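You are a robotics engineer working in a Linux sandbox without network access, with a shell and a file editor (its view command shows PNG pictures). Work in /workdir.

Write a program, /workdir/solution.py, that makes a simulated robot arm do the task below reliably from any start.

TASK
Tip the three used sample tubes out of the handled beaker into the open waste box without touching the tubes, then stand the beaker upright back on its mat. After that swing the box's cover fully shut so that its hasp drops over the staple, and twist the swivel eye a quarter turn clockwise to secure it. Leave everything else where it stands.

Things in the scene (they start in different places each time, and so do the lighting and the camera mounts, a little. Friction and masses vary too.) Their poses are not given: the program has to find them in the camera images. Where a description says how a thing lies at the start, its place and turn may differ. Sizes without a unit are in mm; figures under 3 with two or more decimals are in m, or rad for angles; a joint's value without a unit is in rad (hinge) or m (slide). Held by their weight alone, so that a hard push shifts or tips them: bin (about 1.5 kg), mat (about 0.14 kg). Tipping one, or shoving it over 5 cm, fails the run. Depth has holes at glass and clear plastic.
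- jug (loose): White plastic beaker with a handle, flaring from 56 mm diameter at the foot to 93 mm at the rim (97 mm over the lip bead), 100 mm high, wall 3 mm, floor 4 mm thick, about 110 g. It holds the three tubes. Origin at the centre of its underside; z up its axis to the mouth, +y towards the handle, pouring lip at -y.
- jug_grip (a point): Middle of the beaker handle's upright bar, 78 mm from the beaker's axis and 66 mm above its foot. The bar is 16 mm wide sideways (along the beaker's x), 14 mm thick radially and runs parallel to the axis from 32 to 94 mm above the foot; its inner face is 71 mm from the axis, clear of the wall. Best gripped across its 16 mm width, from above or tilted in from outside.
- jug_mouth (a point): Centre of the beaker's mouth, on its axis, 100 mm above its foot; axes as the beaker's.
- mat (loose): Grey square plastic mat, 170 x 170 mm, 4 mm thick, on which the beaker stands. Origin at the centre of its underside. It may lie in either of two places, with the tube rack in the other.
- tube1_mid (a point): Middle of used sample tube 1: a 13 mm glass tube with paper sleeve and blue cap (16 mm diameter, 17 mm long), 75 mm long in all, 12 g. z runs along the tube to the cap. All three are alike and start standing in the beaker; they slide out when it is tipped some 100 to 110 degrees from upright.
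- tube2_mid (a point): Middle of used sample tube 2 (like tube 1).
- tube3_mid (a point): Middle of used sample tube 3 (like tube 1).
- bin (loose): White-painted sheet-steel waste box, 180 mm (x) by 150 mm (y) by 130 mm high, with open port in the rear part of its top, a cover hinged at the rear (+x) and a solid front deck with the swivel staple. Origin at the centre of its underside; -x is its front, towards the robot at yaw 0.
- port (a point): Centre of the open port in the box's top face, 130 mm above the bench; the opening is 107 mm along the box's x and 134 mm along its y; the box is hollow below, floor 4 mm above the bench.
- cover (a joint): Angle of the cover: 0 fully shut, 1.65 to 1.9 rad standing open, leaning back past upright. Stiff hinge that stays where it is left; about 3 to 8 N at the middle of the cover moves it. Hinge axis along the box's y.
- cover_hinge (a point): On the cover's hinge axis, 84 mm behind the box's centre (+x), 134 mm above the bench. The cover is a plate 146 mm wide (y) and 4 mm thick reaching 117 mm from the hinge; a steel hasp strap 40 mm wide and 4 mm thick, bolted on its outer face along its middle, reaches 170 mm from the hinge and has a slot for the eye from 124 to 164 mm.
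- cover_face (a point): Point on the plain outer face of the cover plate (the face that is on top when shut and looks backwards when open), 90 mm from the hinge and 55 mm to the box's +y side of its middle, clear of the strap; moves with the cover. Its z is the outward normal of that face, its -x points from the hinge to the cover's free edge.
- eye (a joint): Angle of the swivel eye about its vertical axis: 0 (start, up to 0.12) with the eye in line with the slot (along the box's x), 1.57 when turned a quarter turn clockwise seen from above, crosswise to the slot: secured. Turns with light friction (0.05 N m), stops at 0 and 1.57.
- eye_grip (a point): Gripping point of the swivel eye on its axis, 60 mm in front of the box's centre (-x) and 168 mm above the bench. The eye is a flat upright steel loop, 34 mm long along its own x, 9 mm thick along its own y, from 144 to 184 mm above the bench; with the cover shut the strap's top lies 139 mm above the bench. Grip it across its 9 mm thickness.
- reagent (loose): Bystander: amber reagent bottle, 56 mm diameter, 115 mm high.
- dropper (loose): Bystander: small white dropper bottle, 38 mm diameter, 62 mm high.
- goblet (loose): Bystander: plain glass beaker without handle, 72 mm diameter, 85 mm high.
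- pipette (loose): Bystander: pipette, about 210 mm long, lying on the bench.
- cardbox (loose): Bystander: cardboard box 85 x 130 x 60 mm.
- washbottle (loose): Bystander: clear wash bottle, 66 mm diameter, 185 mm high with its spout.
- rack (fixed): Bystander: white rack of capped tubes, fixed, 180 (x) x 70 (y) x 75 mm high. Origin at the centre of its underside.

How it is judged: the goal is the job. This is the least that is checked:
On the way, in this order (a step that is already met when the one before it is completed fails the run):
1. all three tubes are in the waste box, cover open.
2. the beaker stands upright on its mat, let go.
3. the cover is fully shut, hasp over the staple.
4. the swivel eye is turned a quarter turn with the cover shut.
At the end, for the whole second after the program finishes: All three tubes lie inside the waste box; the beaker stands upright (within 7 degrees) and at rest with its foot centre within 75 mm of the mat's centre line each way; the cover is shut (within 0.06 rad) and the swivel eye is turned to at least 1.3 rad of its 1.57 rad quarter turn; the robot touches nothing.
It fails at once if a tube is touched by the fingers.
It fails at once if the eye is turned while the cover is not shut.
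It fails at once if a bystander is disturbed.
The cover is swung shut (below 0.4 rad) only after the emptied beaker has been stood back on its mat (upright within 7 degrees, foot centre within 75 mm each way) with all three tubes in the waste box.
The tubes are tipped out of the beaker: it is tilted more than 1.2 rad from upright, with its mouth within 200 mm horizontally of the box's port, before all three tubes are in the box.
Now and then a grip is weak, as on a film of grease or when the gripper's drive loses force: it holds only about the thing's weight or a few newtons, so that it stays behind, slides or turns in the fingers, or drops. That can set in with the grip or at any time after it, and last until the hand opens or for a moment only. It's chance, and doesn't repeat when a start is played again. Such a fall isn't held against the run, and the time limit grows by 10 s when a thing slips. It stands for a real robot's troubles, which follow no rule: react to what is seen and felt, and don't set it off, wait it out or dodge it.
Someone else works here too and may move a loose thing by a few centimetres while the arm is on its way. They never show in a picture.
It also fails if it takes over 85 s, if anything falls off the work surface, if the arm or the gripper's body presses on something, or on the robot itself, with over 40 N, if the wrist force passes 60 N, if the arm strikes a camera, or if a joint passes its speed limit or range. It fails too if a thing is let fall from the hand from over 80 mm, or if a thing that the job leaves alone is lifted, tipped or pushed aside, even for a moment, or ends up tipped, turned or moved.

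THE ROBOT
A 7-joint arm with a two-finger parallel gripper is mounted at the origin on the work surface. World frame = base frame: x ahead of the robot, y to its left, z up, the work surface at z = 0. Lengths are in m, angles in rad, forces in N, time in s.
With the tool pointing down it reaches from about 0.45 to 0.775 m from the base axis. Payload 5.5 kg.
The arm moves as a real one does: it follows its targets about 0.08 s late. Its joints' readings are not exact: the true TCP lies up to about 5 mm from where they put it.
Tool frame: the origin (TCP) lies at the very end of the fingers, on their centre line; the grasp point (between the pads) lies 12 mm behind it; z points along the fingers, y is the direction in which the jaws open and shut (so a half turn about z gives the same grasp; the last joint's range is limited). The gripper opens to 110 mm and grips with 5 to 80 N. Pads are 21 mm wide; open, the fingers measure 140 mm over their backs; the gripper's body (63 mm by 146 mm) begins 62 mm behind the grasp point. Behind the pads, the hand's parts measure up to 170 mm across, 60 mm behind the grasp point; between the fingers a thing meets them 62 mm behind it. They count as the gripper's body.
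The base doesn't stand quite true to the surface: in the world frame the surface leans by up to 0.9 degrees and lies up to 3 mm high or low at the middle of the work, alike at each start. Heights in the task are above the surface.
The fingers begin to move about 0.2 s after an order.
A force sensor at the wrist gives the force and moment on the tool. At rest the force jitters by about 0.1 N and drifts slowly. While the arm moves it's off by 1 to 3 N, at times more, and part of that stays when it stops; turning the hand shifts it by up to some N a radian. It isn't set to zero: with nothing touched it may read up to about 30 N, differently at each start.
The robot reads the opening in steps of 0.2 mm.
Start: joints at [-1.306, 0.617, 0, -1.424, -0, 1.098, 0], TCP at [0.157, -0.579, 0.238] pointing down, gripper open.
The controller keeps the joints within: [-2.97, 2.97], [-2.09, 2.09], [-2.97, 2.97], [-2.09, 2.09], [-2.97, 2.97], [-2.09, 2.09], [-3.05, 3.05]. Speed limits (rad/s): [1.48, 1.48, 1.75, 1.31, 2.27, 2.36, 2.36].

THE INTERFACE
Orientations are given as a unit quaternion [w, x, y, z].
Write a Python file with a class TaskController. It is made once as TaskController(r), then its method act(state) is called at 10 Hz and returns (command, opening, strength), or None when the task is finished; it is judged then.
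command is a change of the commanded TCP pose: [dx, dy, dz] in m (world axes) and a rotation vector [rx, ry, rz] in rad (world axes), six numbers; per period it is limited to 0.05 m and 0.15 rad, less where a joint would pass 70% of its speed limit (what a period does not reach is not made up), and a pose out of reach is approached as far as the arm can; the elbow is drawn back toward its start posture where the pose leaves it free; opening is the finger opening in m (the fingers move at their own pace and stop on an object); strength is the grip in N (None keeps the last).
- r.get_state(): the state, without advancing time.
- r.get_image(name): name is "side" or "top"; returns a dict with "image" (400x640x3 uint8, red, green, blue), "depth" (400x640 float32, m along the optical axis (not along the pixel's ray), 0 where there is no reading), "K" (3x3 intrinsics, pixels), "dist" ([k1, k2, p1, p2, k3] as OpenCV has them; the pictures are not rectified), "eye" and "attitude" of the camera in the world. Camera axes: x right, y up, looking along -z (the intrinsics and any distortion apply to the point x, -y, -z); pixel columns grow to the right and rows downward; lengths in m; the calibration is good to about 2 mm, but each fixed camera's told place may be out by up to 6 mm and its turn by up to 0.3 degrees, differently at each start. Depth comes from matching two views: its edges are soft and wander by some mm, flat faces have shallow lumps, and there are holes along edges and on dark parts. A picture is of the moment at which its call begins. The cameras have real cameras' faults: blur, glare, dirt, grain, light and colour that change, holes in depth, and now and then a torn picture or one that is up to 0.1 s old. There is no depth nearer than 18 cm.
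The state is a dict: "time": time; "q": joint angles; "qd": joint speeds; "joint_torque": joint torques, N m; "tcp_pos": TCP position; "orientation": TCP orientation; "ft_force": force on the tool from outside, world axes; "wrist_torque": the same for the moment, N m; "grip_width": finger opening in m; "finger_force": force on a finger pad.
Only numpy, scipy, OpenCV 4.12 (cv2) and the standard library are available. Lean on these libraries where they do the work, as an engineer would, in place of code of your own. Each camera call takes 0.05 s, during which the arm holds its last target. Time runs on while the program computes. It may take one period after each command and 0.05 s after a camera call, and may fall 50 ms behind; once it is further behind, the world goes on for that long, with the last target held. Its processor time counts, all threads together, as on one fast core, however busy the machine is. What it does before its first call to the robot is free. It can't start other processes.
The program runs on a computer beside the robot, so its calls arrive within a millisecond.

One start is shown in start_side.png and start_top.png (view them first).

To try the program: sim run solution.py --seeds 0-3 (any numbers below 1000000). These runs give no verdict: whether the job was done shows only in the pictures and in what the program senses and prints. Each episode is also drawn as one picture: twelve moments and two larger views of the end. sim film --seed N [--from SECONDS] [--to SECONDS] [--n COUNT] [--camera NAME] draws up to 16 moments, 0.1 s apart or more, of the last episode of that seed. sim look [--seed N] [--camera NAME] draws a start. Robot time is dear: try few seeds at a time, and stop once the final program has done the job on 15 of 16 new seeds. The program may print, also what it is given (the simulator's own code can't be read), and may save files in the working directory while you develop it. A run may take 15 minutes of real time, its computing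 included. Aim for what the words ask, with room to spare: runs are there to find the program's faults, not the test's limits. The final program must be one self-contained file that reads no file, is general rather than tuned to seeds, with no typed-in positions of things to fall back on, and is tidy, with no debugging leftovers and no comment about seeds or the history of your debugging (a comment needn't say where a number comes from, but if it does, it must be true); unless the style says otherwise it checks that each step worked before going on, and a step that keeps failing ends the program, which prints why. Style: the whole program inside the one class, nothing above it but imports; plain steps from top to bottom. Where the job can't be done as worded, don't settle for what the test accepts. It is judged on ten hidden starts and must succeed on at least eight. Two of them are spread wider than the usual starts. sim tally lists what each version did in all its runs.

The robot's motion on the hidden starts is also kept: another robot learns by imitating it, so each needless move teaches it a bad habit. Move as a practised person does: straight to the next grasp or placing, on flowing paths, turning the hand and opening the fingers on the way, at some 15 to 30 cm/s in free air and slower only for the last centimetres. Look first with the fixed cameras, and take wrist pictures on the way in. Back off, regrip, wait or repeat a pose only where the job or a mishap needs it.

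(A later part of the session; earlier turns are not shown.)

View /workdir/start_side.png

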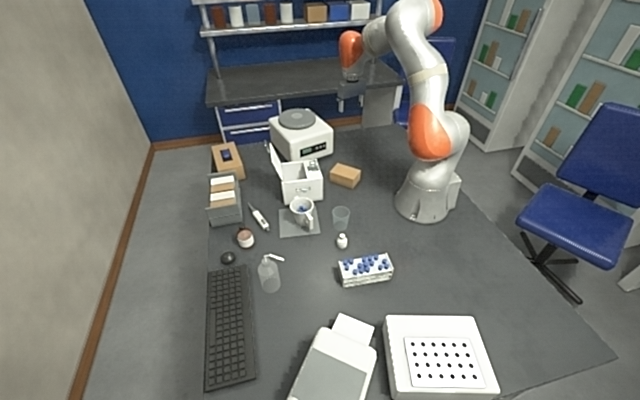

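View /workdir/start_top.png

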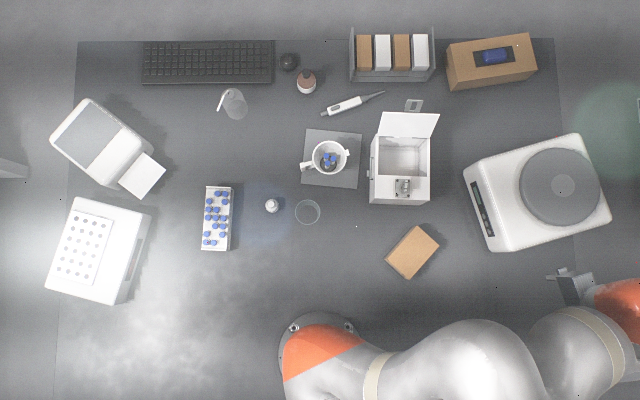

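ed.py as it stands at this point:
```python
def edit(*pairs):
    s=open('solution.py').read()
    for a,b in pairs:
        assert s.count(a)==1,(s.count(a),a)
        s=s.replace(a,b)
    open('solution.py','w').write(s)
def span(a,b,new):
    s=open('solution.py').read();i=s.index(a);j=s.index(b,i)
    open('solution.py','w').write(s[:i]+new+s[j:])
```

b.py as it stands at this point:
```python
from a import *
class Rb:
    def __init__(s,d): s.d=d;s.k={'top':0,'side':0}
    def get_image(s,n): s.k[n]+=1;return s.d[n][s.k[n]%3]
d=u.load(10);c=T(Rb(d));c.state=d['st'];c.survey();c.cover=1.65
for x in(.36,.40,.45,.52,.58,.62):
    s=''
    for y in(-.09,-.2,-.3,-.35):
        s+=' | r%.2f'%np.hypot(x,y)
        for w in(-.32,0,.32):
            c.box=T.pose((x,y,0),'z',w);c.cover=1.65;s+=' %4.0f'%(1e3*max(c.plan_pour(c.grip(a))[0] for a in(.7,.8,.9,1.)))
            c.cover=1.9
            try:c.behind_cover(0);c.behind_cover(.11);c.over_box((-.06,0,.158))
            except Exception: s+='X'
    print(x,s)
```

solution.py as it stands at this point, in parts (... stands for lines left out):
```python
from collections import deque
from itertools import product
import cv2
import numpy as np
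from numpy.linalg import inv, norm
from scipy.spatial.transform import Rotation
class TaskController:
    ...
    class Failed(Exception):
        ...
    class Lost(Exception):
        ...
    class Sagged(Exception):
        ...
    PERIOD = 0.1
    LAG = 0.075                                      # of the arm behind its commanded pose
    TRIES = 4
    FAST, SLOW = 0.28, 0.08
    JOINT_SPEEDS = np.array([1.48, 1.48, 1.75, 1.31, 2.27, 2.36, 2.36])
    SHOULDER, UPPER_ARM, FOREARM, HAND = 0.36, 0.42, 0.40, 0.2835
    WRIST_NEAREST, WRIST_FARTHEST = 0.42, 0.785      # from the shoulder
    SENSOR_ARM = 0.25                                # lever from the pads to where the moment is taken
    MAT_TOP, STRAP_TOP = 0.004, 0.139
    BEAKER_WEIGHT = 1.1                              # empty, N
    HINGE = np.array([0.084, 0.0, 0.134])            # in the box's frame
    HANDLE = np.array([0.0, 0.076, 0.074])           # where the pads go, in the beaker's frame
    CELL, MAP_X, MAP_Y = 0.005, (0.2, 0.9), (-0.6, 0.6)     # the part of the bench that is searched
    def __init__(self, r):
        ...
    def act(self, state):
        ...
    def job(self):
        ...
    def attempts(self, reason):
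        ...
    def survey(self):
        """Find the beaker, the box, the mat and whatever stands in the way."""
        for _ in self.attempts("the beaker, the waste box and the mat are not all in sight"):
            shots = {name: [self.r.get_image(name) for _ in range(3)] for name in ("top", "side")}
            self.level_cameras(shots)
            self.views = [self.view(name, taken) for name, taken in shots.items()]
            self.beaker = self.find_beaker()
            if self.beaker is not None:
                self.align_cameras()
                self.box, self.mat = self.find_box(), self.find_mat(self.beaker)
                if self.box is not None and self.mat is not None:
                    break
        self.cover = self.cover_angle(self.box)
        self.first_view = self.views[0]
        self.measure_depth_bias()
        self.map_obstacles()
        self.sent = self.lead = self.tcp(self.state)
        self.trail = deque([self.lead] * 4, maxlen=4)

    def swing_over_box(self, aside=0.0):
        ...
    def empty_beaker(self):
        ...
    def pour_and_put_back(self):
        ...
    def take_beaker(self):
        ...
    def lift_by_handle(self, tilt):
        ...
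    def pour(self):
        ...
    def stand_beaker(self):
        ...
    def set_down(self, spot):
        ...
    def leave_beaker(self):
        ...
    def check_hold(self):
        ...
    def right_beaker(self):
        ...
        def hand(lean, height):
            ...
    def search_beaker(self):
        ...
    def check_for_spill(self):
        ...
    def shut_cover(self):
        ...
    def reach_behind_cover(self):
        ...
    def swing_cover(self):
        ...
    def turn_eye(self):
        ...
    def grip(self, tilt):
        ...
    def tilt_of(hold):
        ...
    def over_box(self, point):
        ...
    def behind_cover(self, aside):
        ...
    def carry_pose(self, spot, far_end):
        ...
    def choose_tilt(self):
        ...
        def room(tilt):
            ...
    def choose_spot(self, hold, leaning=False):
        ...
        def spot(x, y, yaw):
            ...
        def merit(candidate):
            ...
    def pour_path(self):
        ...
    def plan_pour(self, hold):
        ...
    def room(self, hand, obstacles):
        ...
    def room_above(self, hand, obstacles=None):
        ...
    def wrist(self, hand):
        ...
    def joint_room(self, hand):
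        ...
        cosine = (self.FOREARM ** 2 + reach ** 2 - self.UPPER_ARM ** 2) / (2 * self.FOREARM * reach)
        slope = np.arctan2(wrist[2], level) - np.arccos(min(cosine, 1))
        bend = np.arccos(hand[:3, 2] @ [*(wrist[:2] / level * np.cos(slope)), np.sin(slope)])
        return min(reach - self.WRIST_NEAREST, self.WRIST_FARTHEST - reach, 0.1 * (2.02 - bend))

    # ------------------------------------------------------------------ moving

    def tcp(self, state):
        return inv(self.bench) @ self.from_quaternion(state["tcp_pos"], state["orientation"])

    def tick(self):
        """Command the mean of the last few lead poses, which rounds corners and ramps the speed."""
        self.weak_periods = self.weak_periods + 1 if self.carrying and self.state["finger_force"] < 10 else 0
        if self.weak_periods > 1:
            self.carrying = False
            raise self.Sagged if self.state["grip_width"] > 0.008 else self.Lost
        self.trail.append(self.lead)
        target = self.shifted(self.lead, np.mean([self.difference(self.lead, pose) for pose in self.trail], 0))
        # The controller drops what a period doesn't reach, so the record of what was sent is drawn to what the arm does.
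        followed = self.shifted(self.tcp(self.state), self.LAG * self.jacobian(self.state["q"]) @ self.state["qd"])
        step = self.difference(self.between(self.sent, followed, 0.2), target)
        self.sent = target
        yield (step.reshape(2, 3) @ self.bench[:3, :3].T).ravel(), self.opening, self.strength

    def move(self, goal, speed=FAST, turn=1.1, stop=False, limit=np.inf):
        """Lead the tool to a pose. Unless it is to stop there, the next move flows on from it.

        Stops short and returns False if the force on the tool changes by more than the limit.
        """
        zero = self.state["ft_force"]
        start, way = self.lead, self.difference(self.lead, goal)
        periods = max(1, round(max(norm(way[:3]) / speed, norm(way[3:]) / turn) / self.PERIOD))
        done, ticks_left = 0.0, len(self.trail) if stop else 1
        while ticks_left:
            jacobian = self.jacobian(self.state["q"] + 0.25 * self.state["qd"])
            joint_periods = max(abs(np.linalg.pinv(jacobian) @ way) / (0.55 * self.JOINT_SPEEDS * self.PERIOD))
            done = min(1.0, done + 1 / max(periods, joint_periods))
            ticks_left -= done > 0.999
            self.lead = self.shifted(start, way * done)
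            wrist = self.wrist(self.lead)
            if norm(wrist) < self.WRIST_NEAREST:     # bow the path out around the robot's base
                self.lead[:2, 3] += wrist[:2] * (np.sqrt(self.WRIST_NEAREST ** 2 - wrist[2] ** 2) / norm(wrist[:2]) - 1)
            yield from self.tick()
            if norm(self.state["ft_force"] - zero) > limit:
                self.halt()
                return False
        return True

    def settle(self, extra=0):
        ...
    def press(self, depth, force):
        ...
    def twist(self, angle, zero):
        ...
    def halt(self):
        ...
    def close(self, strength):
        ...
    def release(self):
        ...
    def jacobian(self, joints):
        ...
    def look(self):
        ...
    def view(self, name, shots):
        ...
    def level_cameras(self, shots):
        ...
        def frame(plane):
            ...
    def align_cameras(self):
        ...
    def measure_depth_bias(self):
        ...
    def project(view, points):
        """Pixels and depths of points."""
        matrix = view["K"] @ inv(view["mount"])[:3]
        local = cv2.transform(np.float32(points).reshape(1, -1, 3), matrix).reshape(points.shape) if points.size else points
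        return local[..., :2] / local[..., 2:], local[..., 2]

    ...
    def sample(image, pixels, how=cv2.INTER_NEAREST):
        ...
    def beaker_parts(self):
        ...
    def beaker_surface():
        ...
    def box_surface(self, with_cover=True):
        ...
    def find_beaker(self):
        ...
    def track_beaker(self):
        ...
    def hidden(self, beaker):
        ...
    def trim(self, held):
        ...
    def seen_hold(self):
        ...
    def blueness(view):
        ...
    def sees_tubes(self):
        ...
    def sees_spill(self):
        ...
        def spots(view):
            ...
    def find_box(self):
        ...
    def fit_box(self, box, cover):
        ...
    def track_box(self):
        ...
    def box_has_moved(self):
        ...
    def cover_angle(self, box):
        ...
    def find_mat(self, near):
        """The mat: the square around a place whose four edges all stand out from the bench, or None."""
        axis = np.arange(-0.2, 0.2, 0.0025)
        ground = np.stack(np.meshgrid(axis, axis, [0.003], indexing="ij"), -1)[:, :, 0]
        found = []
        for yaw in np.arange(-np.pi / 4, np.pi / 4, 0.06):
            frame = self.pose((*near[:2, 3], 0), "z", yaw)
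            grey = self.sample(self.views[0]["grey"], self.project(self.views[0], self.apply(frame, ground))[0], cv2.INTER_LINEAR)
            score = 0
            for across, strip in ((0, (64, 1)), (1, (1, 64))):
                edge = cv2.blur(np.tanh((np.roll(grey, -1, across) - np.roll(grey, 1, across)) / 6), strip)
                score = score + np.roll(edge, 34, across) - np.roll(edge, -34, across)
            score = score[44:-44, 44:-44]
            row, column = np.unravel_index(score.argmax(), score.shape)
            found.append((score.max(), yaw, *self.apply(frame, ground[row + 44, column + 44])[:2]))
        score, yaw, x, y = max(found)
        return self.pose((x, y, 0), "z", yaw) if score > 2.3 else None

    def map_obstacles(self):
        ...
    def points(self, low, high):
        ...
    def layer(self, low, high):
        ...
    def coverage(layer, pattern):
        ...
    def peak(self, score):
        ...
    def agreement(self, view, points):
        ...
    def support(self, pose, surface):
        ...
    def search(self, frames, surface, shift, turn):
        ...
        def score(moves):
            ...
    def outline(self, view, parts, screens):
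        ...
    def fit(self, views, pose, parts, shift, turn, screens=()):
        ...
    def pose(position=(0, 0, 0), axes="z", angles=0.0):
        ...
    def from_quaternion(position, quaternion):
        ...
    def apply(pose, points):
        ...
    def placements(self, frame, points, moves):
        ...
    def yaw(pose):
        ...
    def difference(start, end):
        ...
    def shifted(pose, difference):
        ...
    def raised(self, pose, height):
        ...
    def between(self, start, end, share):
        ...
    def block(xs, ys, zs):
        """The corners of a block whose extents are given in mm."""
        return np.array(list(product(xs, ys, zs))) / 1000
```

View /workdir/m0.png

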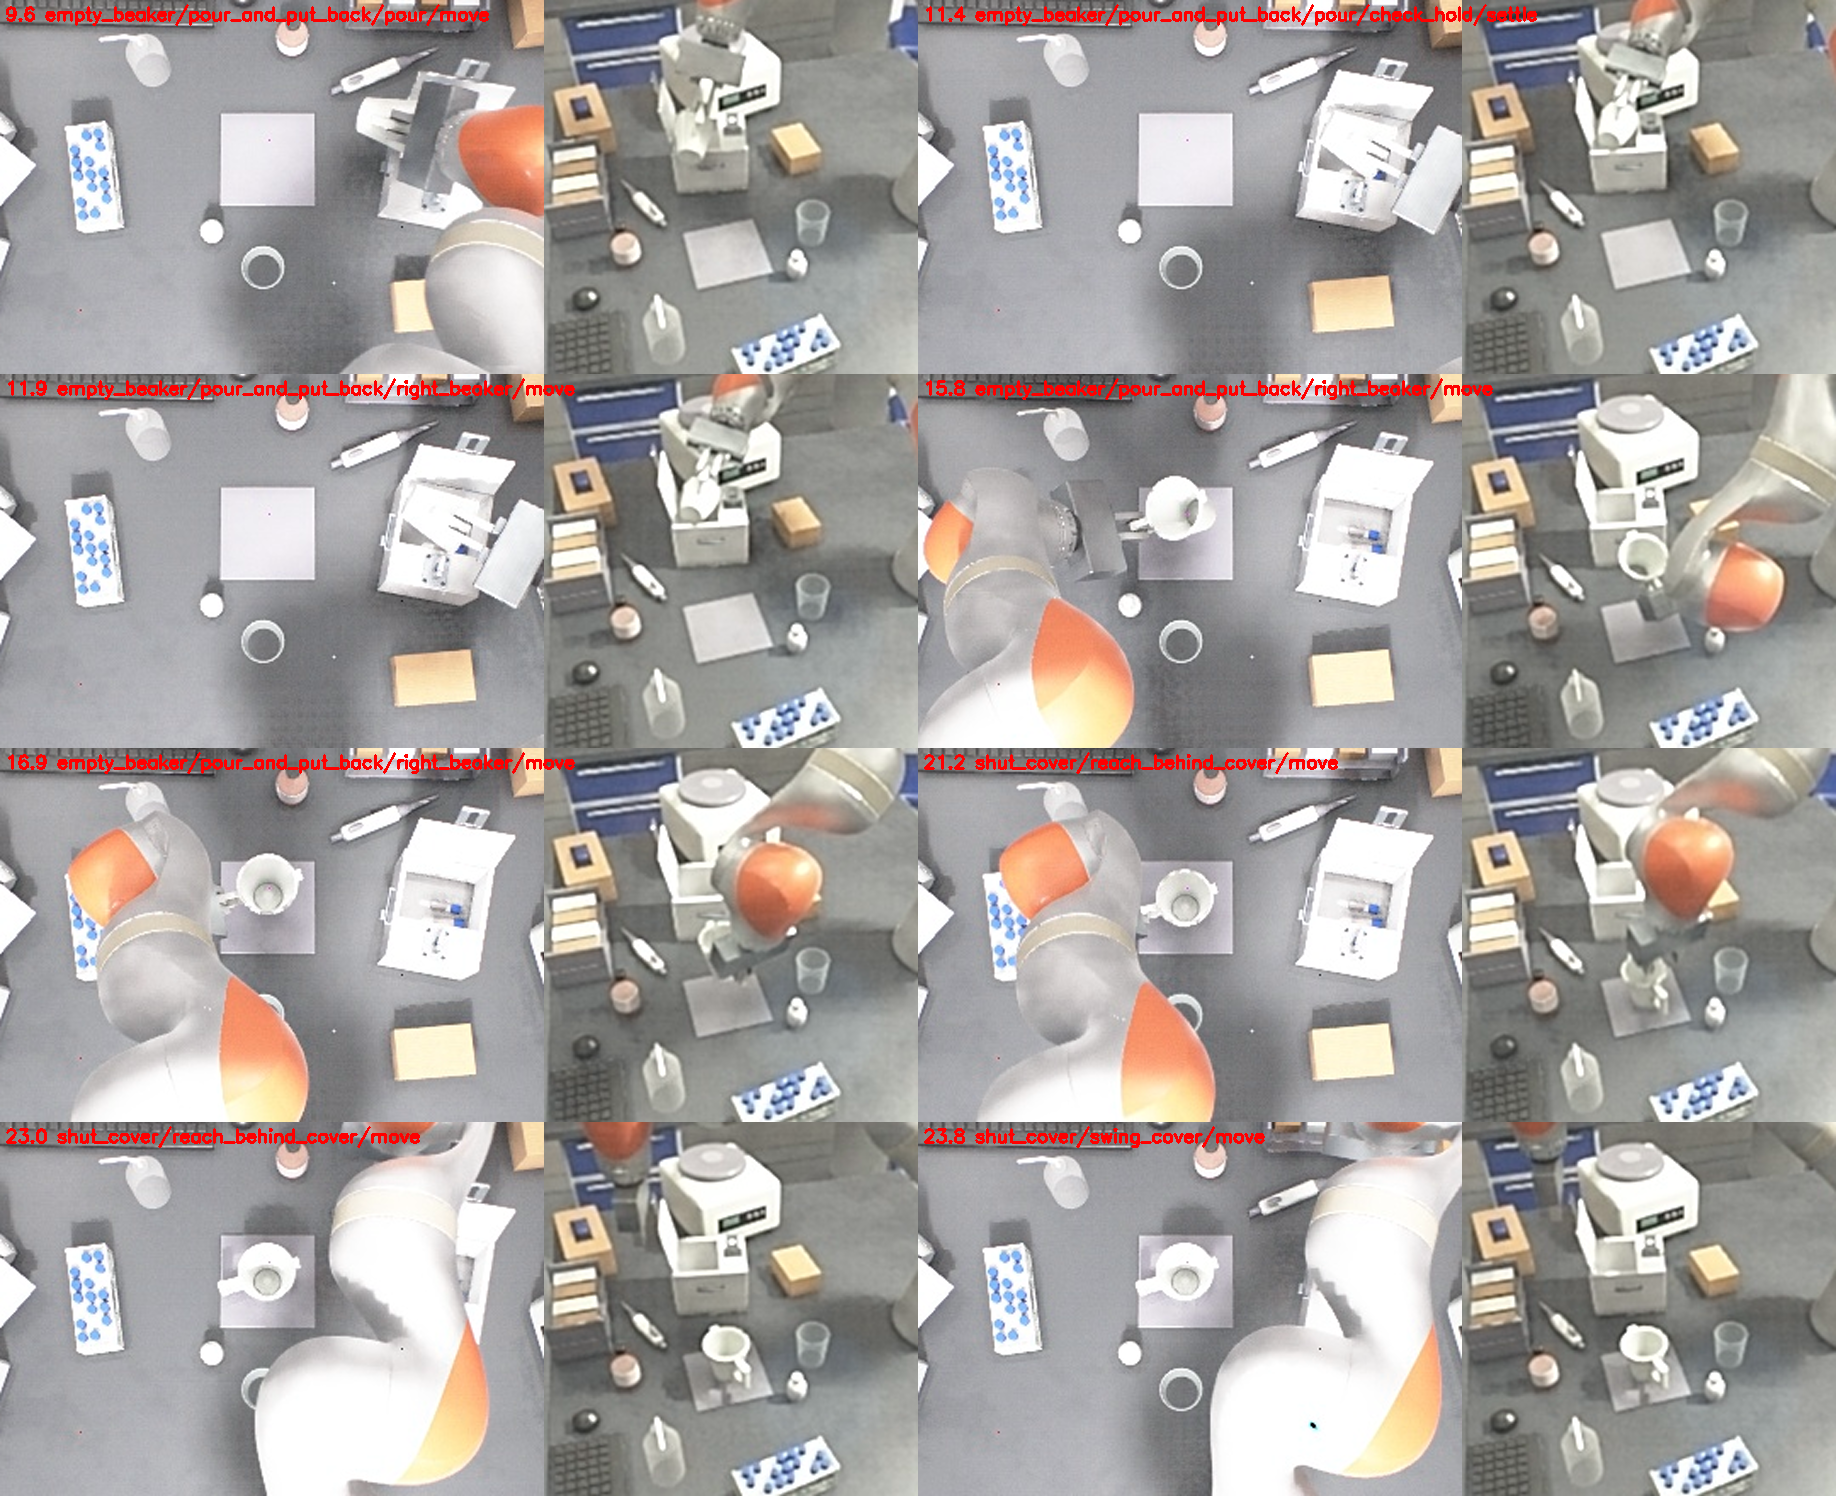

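```bash
cd /workdir; python3 - <<'E'
from ed import *
s=open('solution.py').read().replace("self.tcp(self.state)","self.tcp()");open('solution.py','w').write(s)
edit(('''    def tcp(self, state):
        return inv(self.bench) @ self.from_quaternion(state["tcp_pos"], state["orientation"])''','''    def tcp(self):
        return inv(self.bench) @ self.from_quaternion(self.state["tcp_pos"], self.state["orientation"])'''),
("The corners of a block whose extents are given in mm.","The grid of points with these coordinates, which are given in mm."),
('"""Pixels and depths of points."""','"""Pixels and depths of points, by the pinhole model."""'),
("        self.weak_periods = self.weak_periods + 1 if","        self.watch_grip()\n@@        self.weak_periods = self.weak_periods + 1 if"))
span("@@","        self.trail.append","")
edit(("    def move(self",'''    def watch_grip(self):
        """While the beaker is carried, a pad force that stays low means that it has sagged or gone."""
        self.weak_periods = self.weak_periods + 1 if self.carrying and self.state["finger_force"] < 10 else 0
        if self.weak_periods > 1:
            self.carrying = False
            raise self.Sagged if self.state["grip_width"] > 0.008 else self.Lost

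    def move(self'''))
span("        axis = np.arange(-0.2","        score, yaw, x, y = max(found)",'''        top, axis = self.views[0], np.arange(-0.2, 0.2, 0.0025)
        half, border = 34, 44       # in cells: half the mat's side, and the margin in which its centre can't lie
        ground = np.stack(np.meshgrid(axis, axis, [0.003], indexing="ij"), -1)[:, :, 0]
        found = []
        for yaw in np.arange(-np.pi / 4, np.pi / 4, 0.06):
            frame = self.pose((*near[:2, 3], 0), "z", yaw)
            grey = self.sample(top["grey"], self.project(top, self.apply(frame, ground))[0], cv2.INTER_LINEAR)
            score = 0
            for across, strip in ((0, (64, 1)), (1, (1, 64))):
                edge = cv2.blur(np.tanh((np.roll(grey, -1, across) - np.roll(grey, 1, across)) / 6), strip)
                score = score + np.roll(edge, half, across) - np.roll(edge, -half, across)
            score = score[border:-border, border:-border]
            row, column = np.unravel_index(score.argmax(), score.shape)
            found.append((score.max(), yaw, *self.apply(frame, ground[row + border, column + border])[:2]))
''')
E
grep -n -i -e dbg -e seed -e 'open(' solution.py; awk 'length>130' solution.py; python3 b.py | head -2
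sim run solution.py --seeds 1000-1007 | sed 's/(forces smoothed.*limit)//' | grep -v printed: | tee f1.txt; sim film --seed 1000 --from 14 --to 21 --n 4 --camera top
```

```text
        points = points[(abs(points[:, 2] - 0.135) < 0.085) & (points[:, 0] > 0.1) & (abs(norm(points[:, :2], axis=1) - 0.6) < 0.35)]
0.36  | r0.37    2X   15X   20X | r0.41   30   38   37 | r0.47   42   33  -16 | r0.50   44   33  -17
0.4  | r0.41   14   32   38 | r0.45   37   31   40 | r0.50   35   31   43 | r0.53   35   31   40
seed 1000: ran (32.34 s, 0.24 s of it while the program computed)
  peaks : {'wrist_N': 24.19, 'joint_speed': 0.58}; upsets: ['bin was moved 30 mm at 9.8 s']
    Done at 31.0 s.
seed 1001: ran (30.9 s, 0.3 s of it while the program computed)
  peaks : {'wrist_N': 13.11, 'joint_speed': 0.58}; upsets: ['bin was moved 31 mm at 22.6 s']
    Done at 29.6 s.
seed 1002: ran (29.12 s, 0.23 s of it while the program computed)
  peaks : {'wrist_N': 12.82, 'joint_speed': 0.59}
    Done at 27.8 s.
seed 1003: ran (31.49 s, 0.29 s of it while the program computed)
  peaks : {'wrist_N': 22.44, 'joint_speed': 0.59}; upsets: ['bin was moved 34 mm at 9.5 s']
    Done at 30.2 s.
seed 1004: ran (29.82 s, 0.23 s of it while the program computed)
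  peaks : {'wrist_N': 17.74, 'joint_speed': 0.59}; upsets: ['bin was moved 32 mm at 10.2 s']
    Done at 28.5 s.
seed 1005: ran (27.82 s, 0.23 s of it while the program computed)
  peaks : {'wrist_N': 11.45, 'joint_speed': 0.59}
    Done at 26.5 s.
seed 1006: ran (37.2 s, 0.2 s of it while the program computed)
  peaks : {'wrist_N': 18.55, 'joint_speed': 0.59}; upsets: ['bin was moved 27 mm at 17.3 s']
    Done at 35.9 s.
seed 1007: ran (31.92 s, 0.22 s of it while the program computed)
  peaks : {'wrist_N': 11.69, 'joint_speed': 0.62}; upsets: ['bin was moved 19 mm at 6.7 s']
    Done at 30.6 s.
seed 1000 drawn, picture: /workdir/pics/film_61_1000.png
seed 1001 drawn, picture: /workdir/pics/film_61_1001.png
seed 1002 drawn, picture: /workdir/pics/film_61_1002.png
seed 1003 drawn, picture: /workdir/pics/film_61_1003.png
seed 1004 drawn, picture: /workdir/pics/film_61_1004.png
seed 1005 drawn, picture: /workdir/pics/film_61_1005.png
seed 1006 drawn, picture: /workdir/pics/film_61_1006.png
seed 1007 drawn, picture: /workdir/pics/film_61_1007.png
8 run
picture: /workdir/pics/part_2_1000.png
```

View /workdir/pics/part_2_1000.png

```bash
cd /workdir; sim run solution.py --seeds 1008-1015 | sed 's/(forces smoothed.*limit)//' | grep -v printed: > f2.txt; grep -v drawn f2.txt; sim tally | tail -2; sim film --seed 1001 --from 16 --to 16.1 --n 1 --camera top; python3 -c "
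import cv2,glob
for f in glob.glob('pics/part*100*'): print(f,cv2.imread(f).shape)"
```

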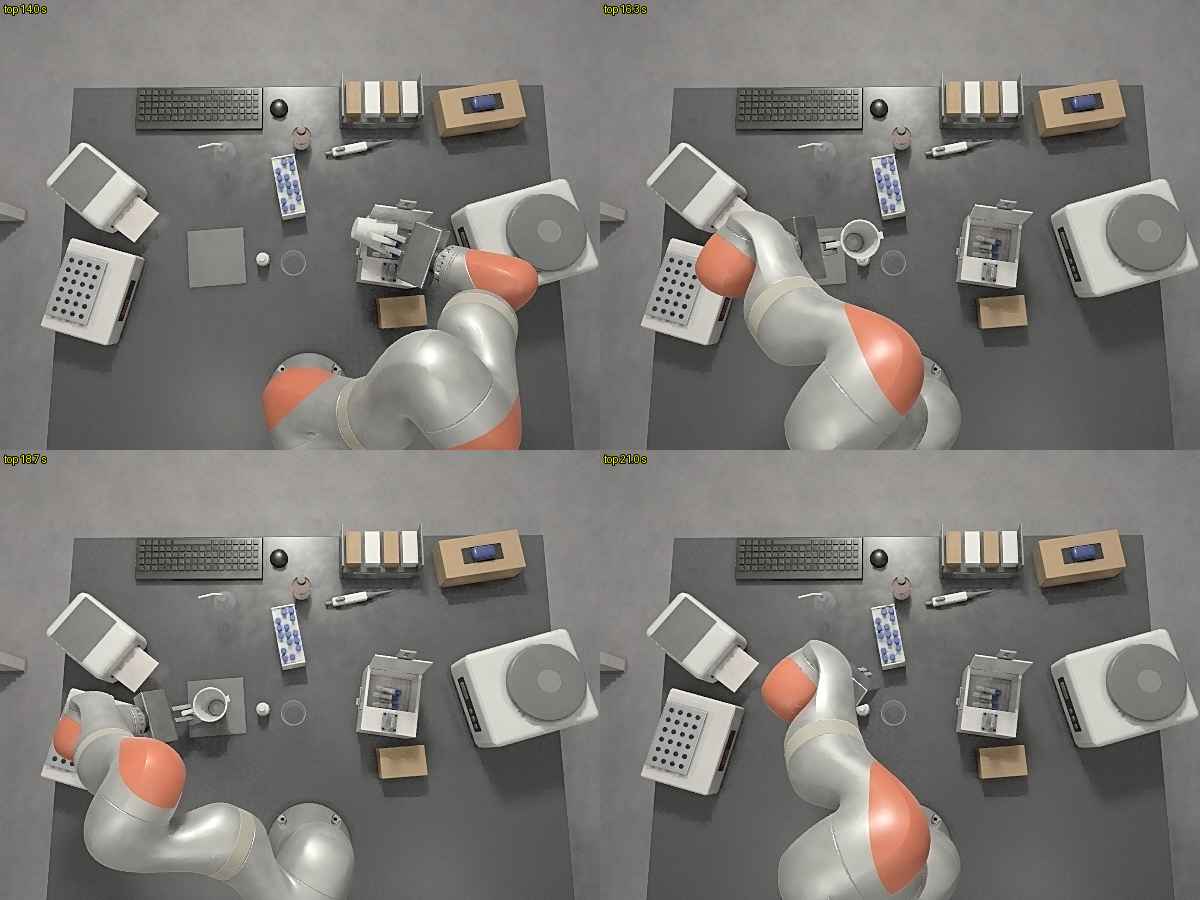

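```text
seed 1008: ran (31.04 s, 0.44 s of it while the program computed)
  peaks : {'wrist_N': 14.69, 'joint_speed': 0.57}; upsets: ['bin was moved 19 mm at 9.3 s']
    Done at 29.7 s.
seed 1009: ran (30.42 s, 0.33 s of it while the program computed)
  peaks : {'wrist_N': 21.12, 'joint_speed': 0.6}; upsets: ['bin was moved 32 mm at 10.4 s']
    Done at 29.1 s.
seed 1010: ran (29.52 s, 0.23 s of it while the program computed)
  peaks : {'wrist_N': 23.05, 'joint_speed': 0.57}
    Done at 28.2 s.
seed 1011: ran (28.43 s, 0.33 s of it while the program computed)
  peaks : {'wrist_N': 22.51, 'joint_speed': 0.6}; upsets: ['bin was moved 32 mm at 10.2 s']
    Done at 27.1 s.
seed 1012: ran (30.62 s, 0.23 s of it while the program computed)
  peaks : {'wrist_N': 14.24, 'joint_speed': 0.59}
    Done at 29.3 s.
seed 1013: ran (32.18 s, 0.28 s of it while the program computed)
  peaks : {'wrist_N': 14.98, 'joint_speed': 0.57}; upsets: ['bin was moved 30 mm at 12.6 s']
    Done at 30.9 s.
seed 1014: ran (29.99 s, 0.29 s of it while the program computed)
  peaks : {'wrist_N': 13.39, 'joint_speed': 0.57}
    Done at 28.7 s.
seed 1015: ran (46.75 s, 0.3 s of it while the program computed)
  peaks : {'wrist_N': 17.33, 'joint_speed': 0.59}; upsets: ['bin was moved 29 mm at 12.1 s']
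    Done at 45.5 s.
8 run
version 14, dev.py: 1 runs, on seeds 18; peak wrist force 14 N, highest fall 57 mm, largest shift of a thing to be left alone 0 mm
version 15, solution.py as it stands: 16 runs, on seeds 1000-1015; peak wrist force 24 N, highest fall 69 mm, largest shift of a thing to be left alone 0 mm
picture: /workdir/pics/part_3_1001.png
pics/part_2_1000.png (900, 1200, 3)
pics/part_3_1001.png (450, 1200, 3)
```

```bash
cd /workdir; cat > fin.py <<'E'
import re,subprocess,cv2,numpy as np,sys
txt=''.join(open(f).read() for f in sys.argv[1:]);rows=[]
def film(s,a,b,n,c): return cv2.imread(subprocess.run(f'sim film --seed {s} --from {a} --to {b} --n {n} --camera {c}',shell=True,capture_output=True,text=True).stdout.split()[-1])
for s,t in re.findall(r'seed (\d+): ran \(([\d.]+) s',txt):
    t=float(t);a=film(s,t-14,t-13.9,1,'top');e=cv2.imread(re.search(r'seed %s drawn, picture: (\S+)'%s,txt)[1])[675:]
    r=lambda m:cv2.resize(m,None,fx=330/len(m),fy=330/len(m),interpolation=cv2.INTER_CUBIC)
    m=np.hstack([r(a[150:310,310:440]),r(e[130:320,160:360]),r(e[135:265,835:935])]);cv2.putText(m,s,(3,20),0,.7,(0,0,255),2);rows.append(m)
for k in range(len(rows)//8): cv2.imwrite(f'm{k}.png',np.vstack([np.hstack(rows[k*8+i:k*8+i+2]) for i in range(0,8,2)]))
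E
python3 fin.py f1.txt f2.txt; cp $(sim film --seed 1015 --from 8 --to 33 --n 16 --camera top | awk '{print $2}') m2.png
```

View /workdir/m0.png

View /workdir/m1.png

View /workdir/m2.png

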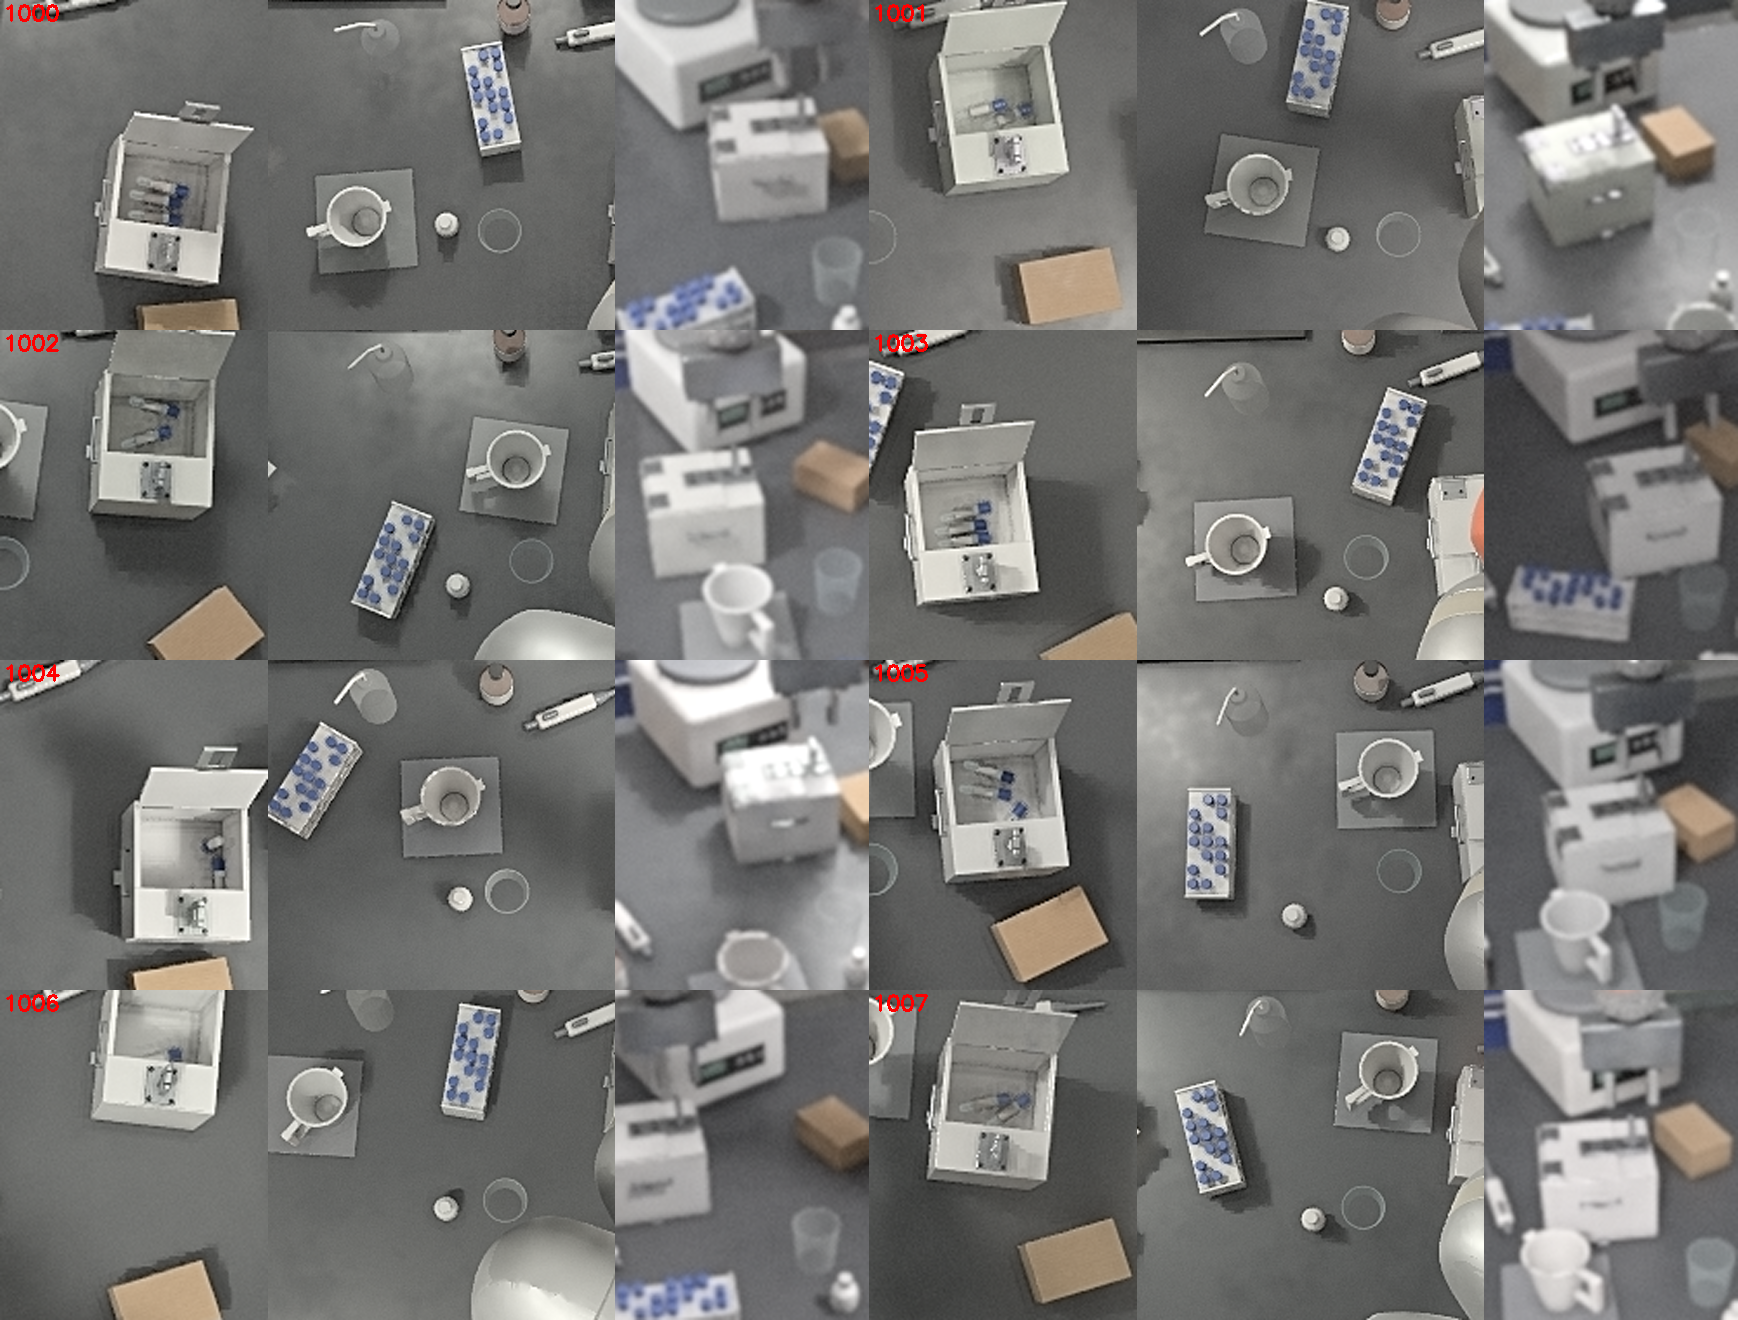

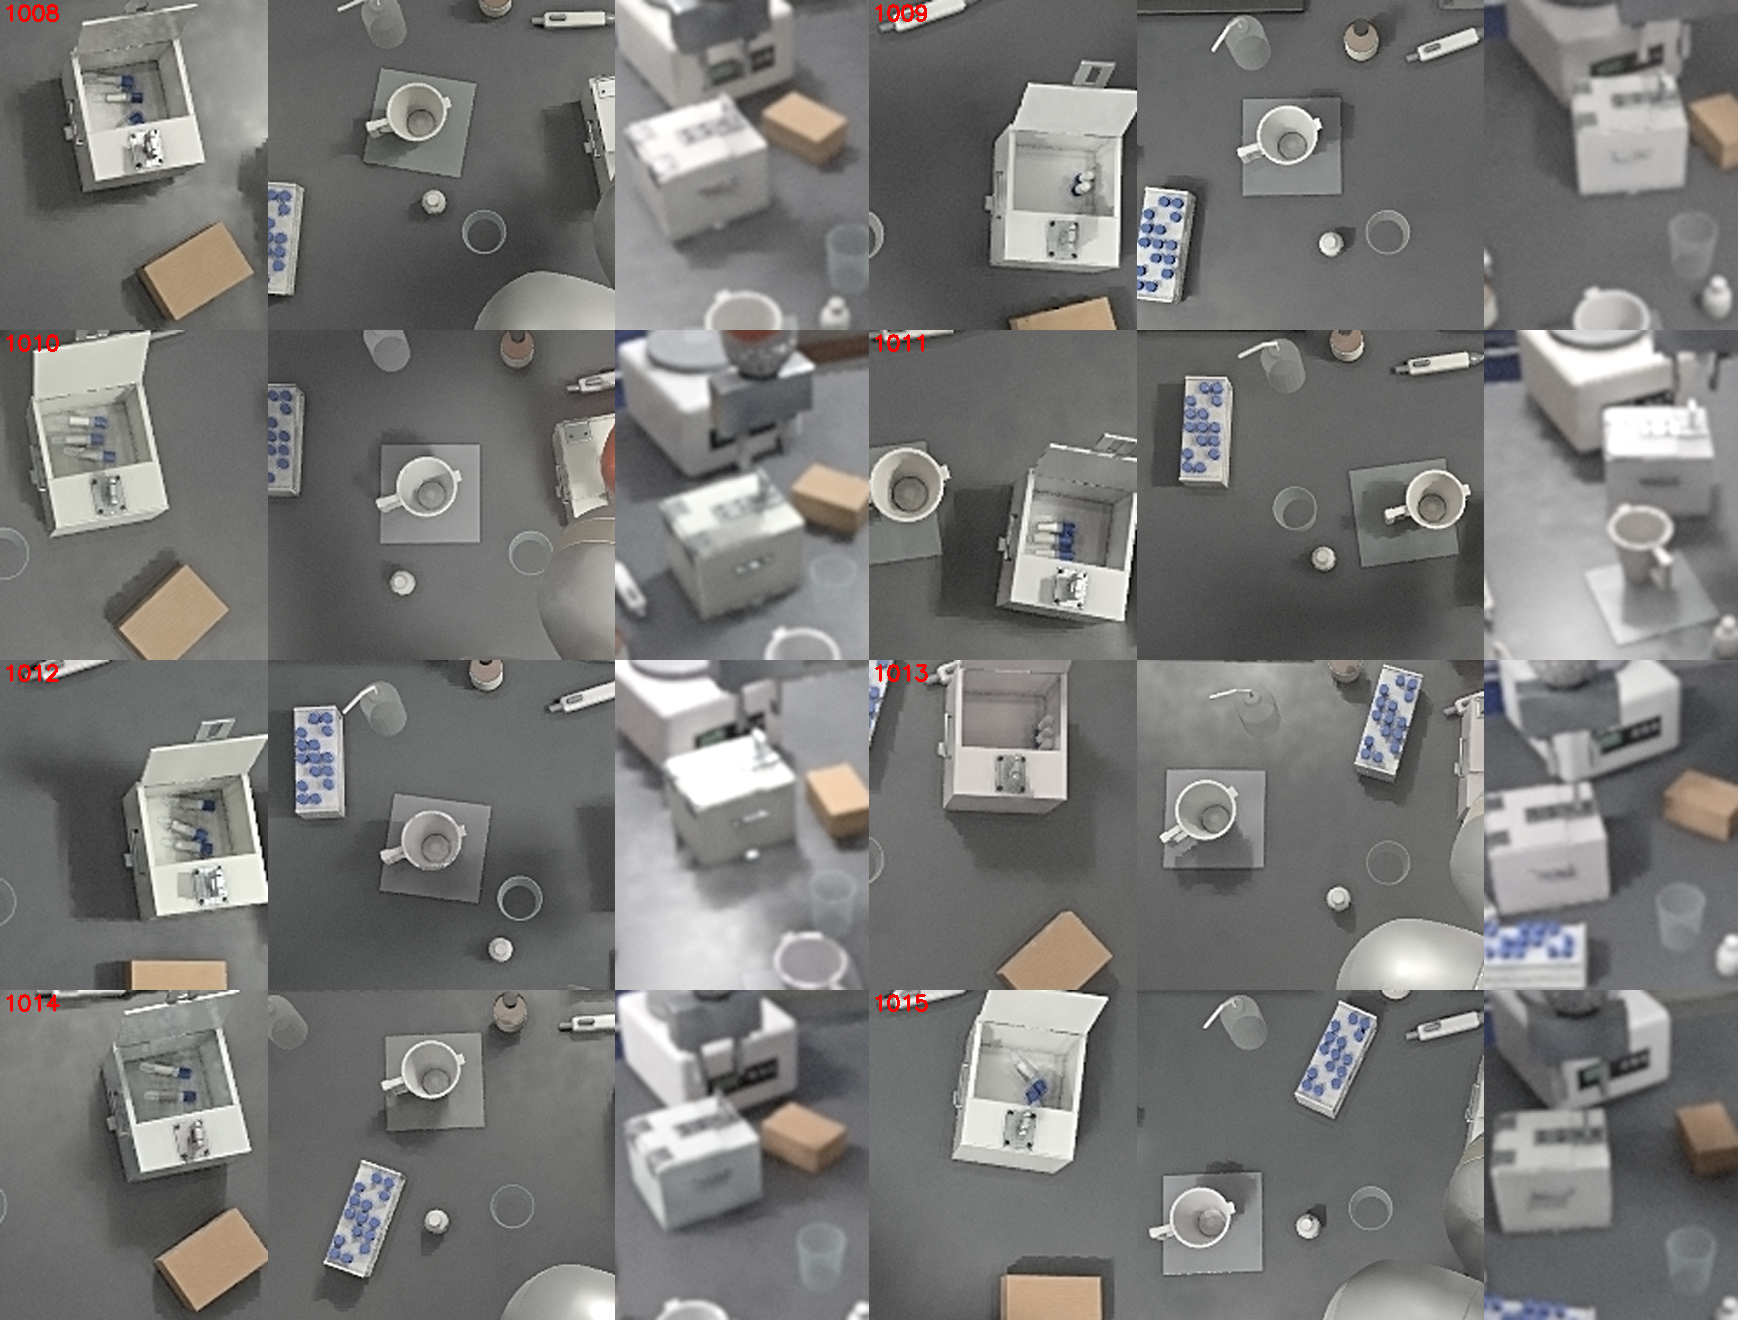

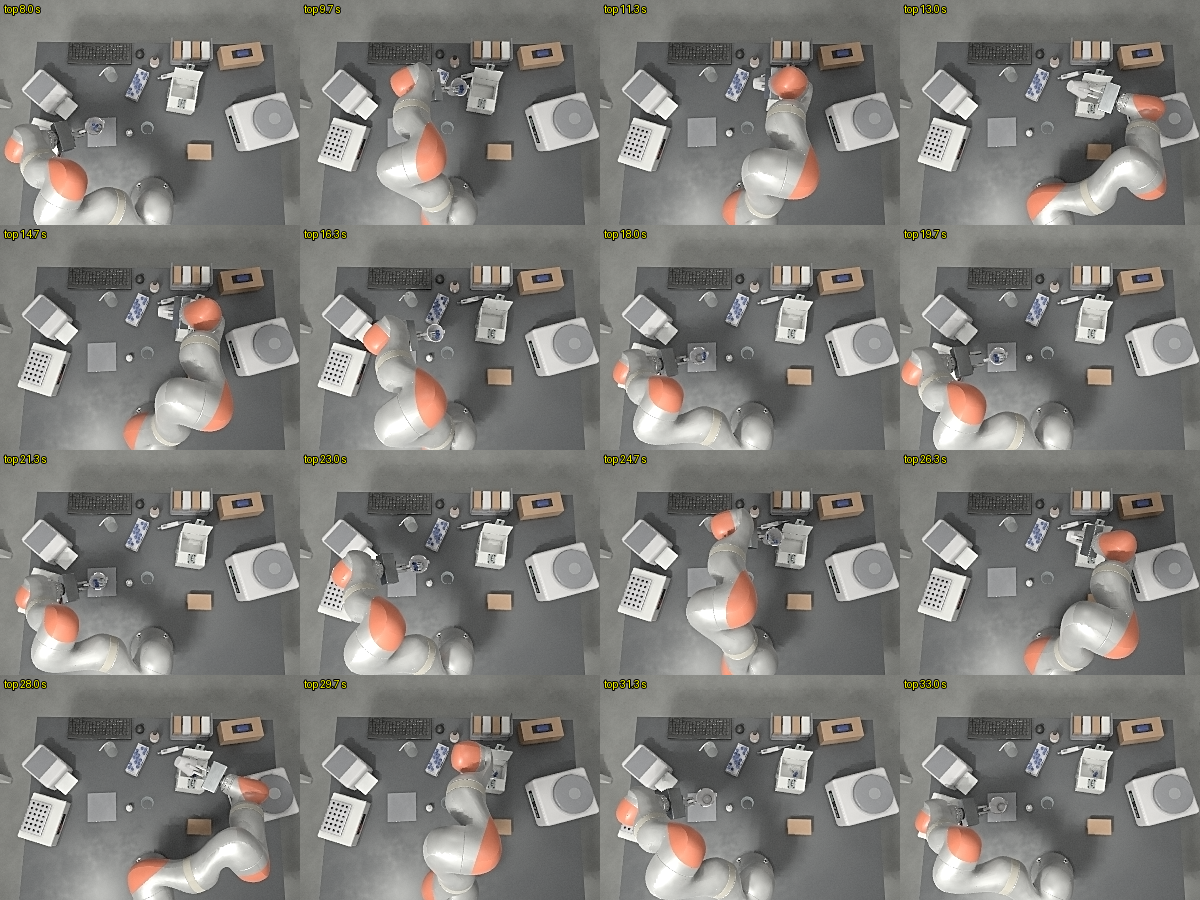

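```bash
cd /workdir; python3 - <<'E'
import subprocess,cv2,numpy as np
def film(t,c): return cv2.imread(subprocess.run(f'sim film --seed 1015 --from {t} --to {t+.1} --n 1 --camera {c}',shell=True,capture_output=True,text=True).stdout.split()[-1])
T=(12.0,12.4,12.8,13.2,13.6,27.7)
r=lambda m:cv2.resize(m,(300,300),interpolation=cv2.INTER_CUBIC)
cv2.imwrite('m2.png',np.vstack([np.hstack([r(film(t,'top')[115:245,320:450]) for t in T]),np.hstack([r(film(t,'side')[120:240,205:325]) for t in T])]))
E
```

View /workdir/m2.png

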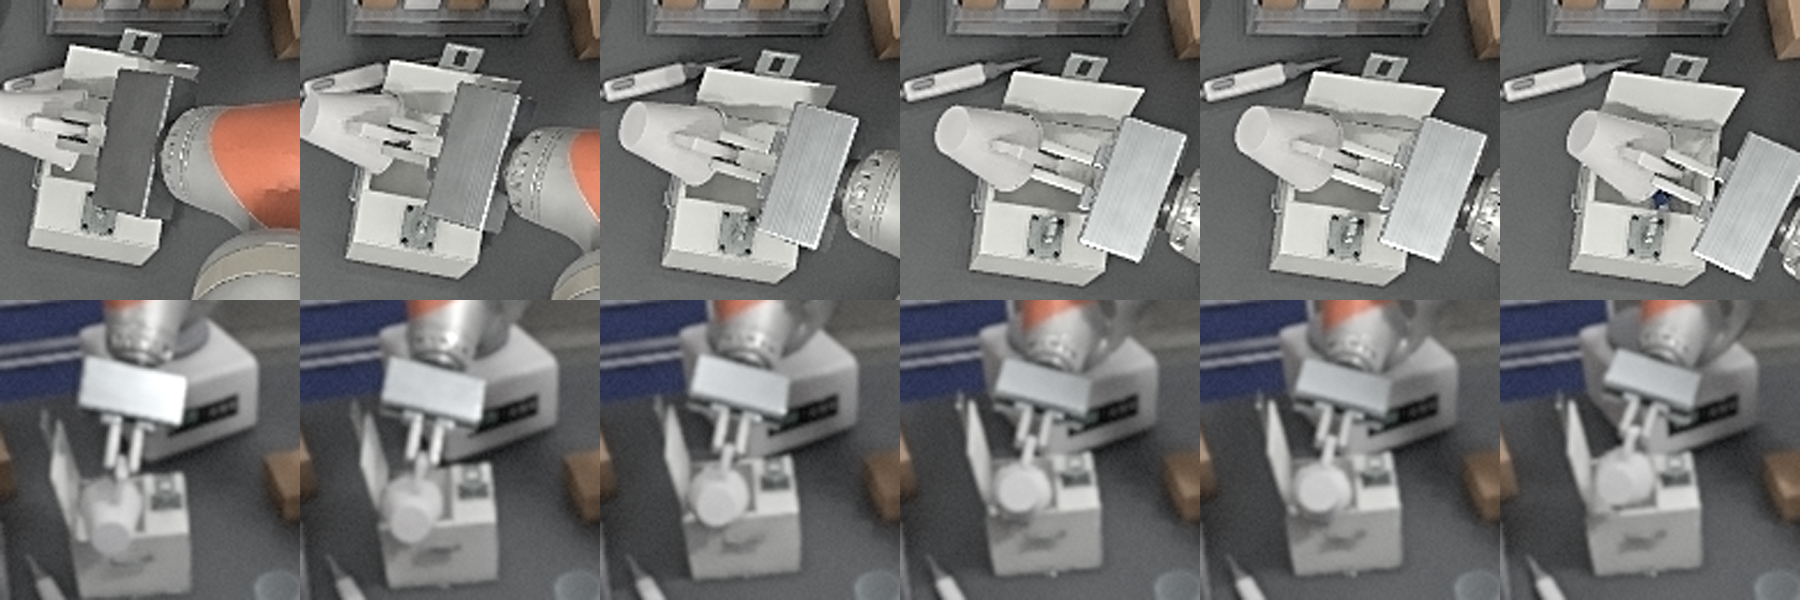

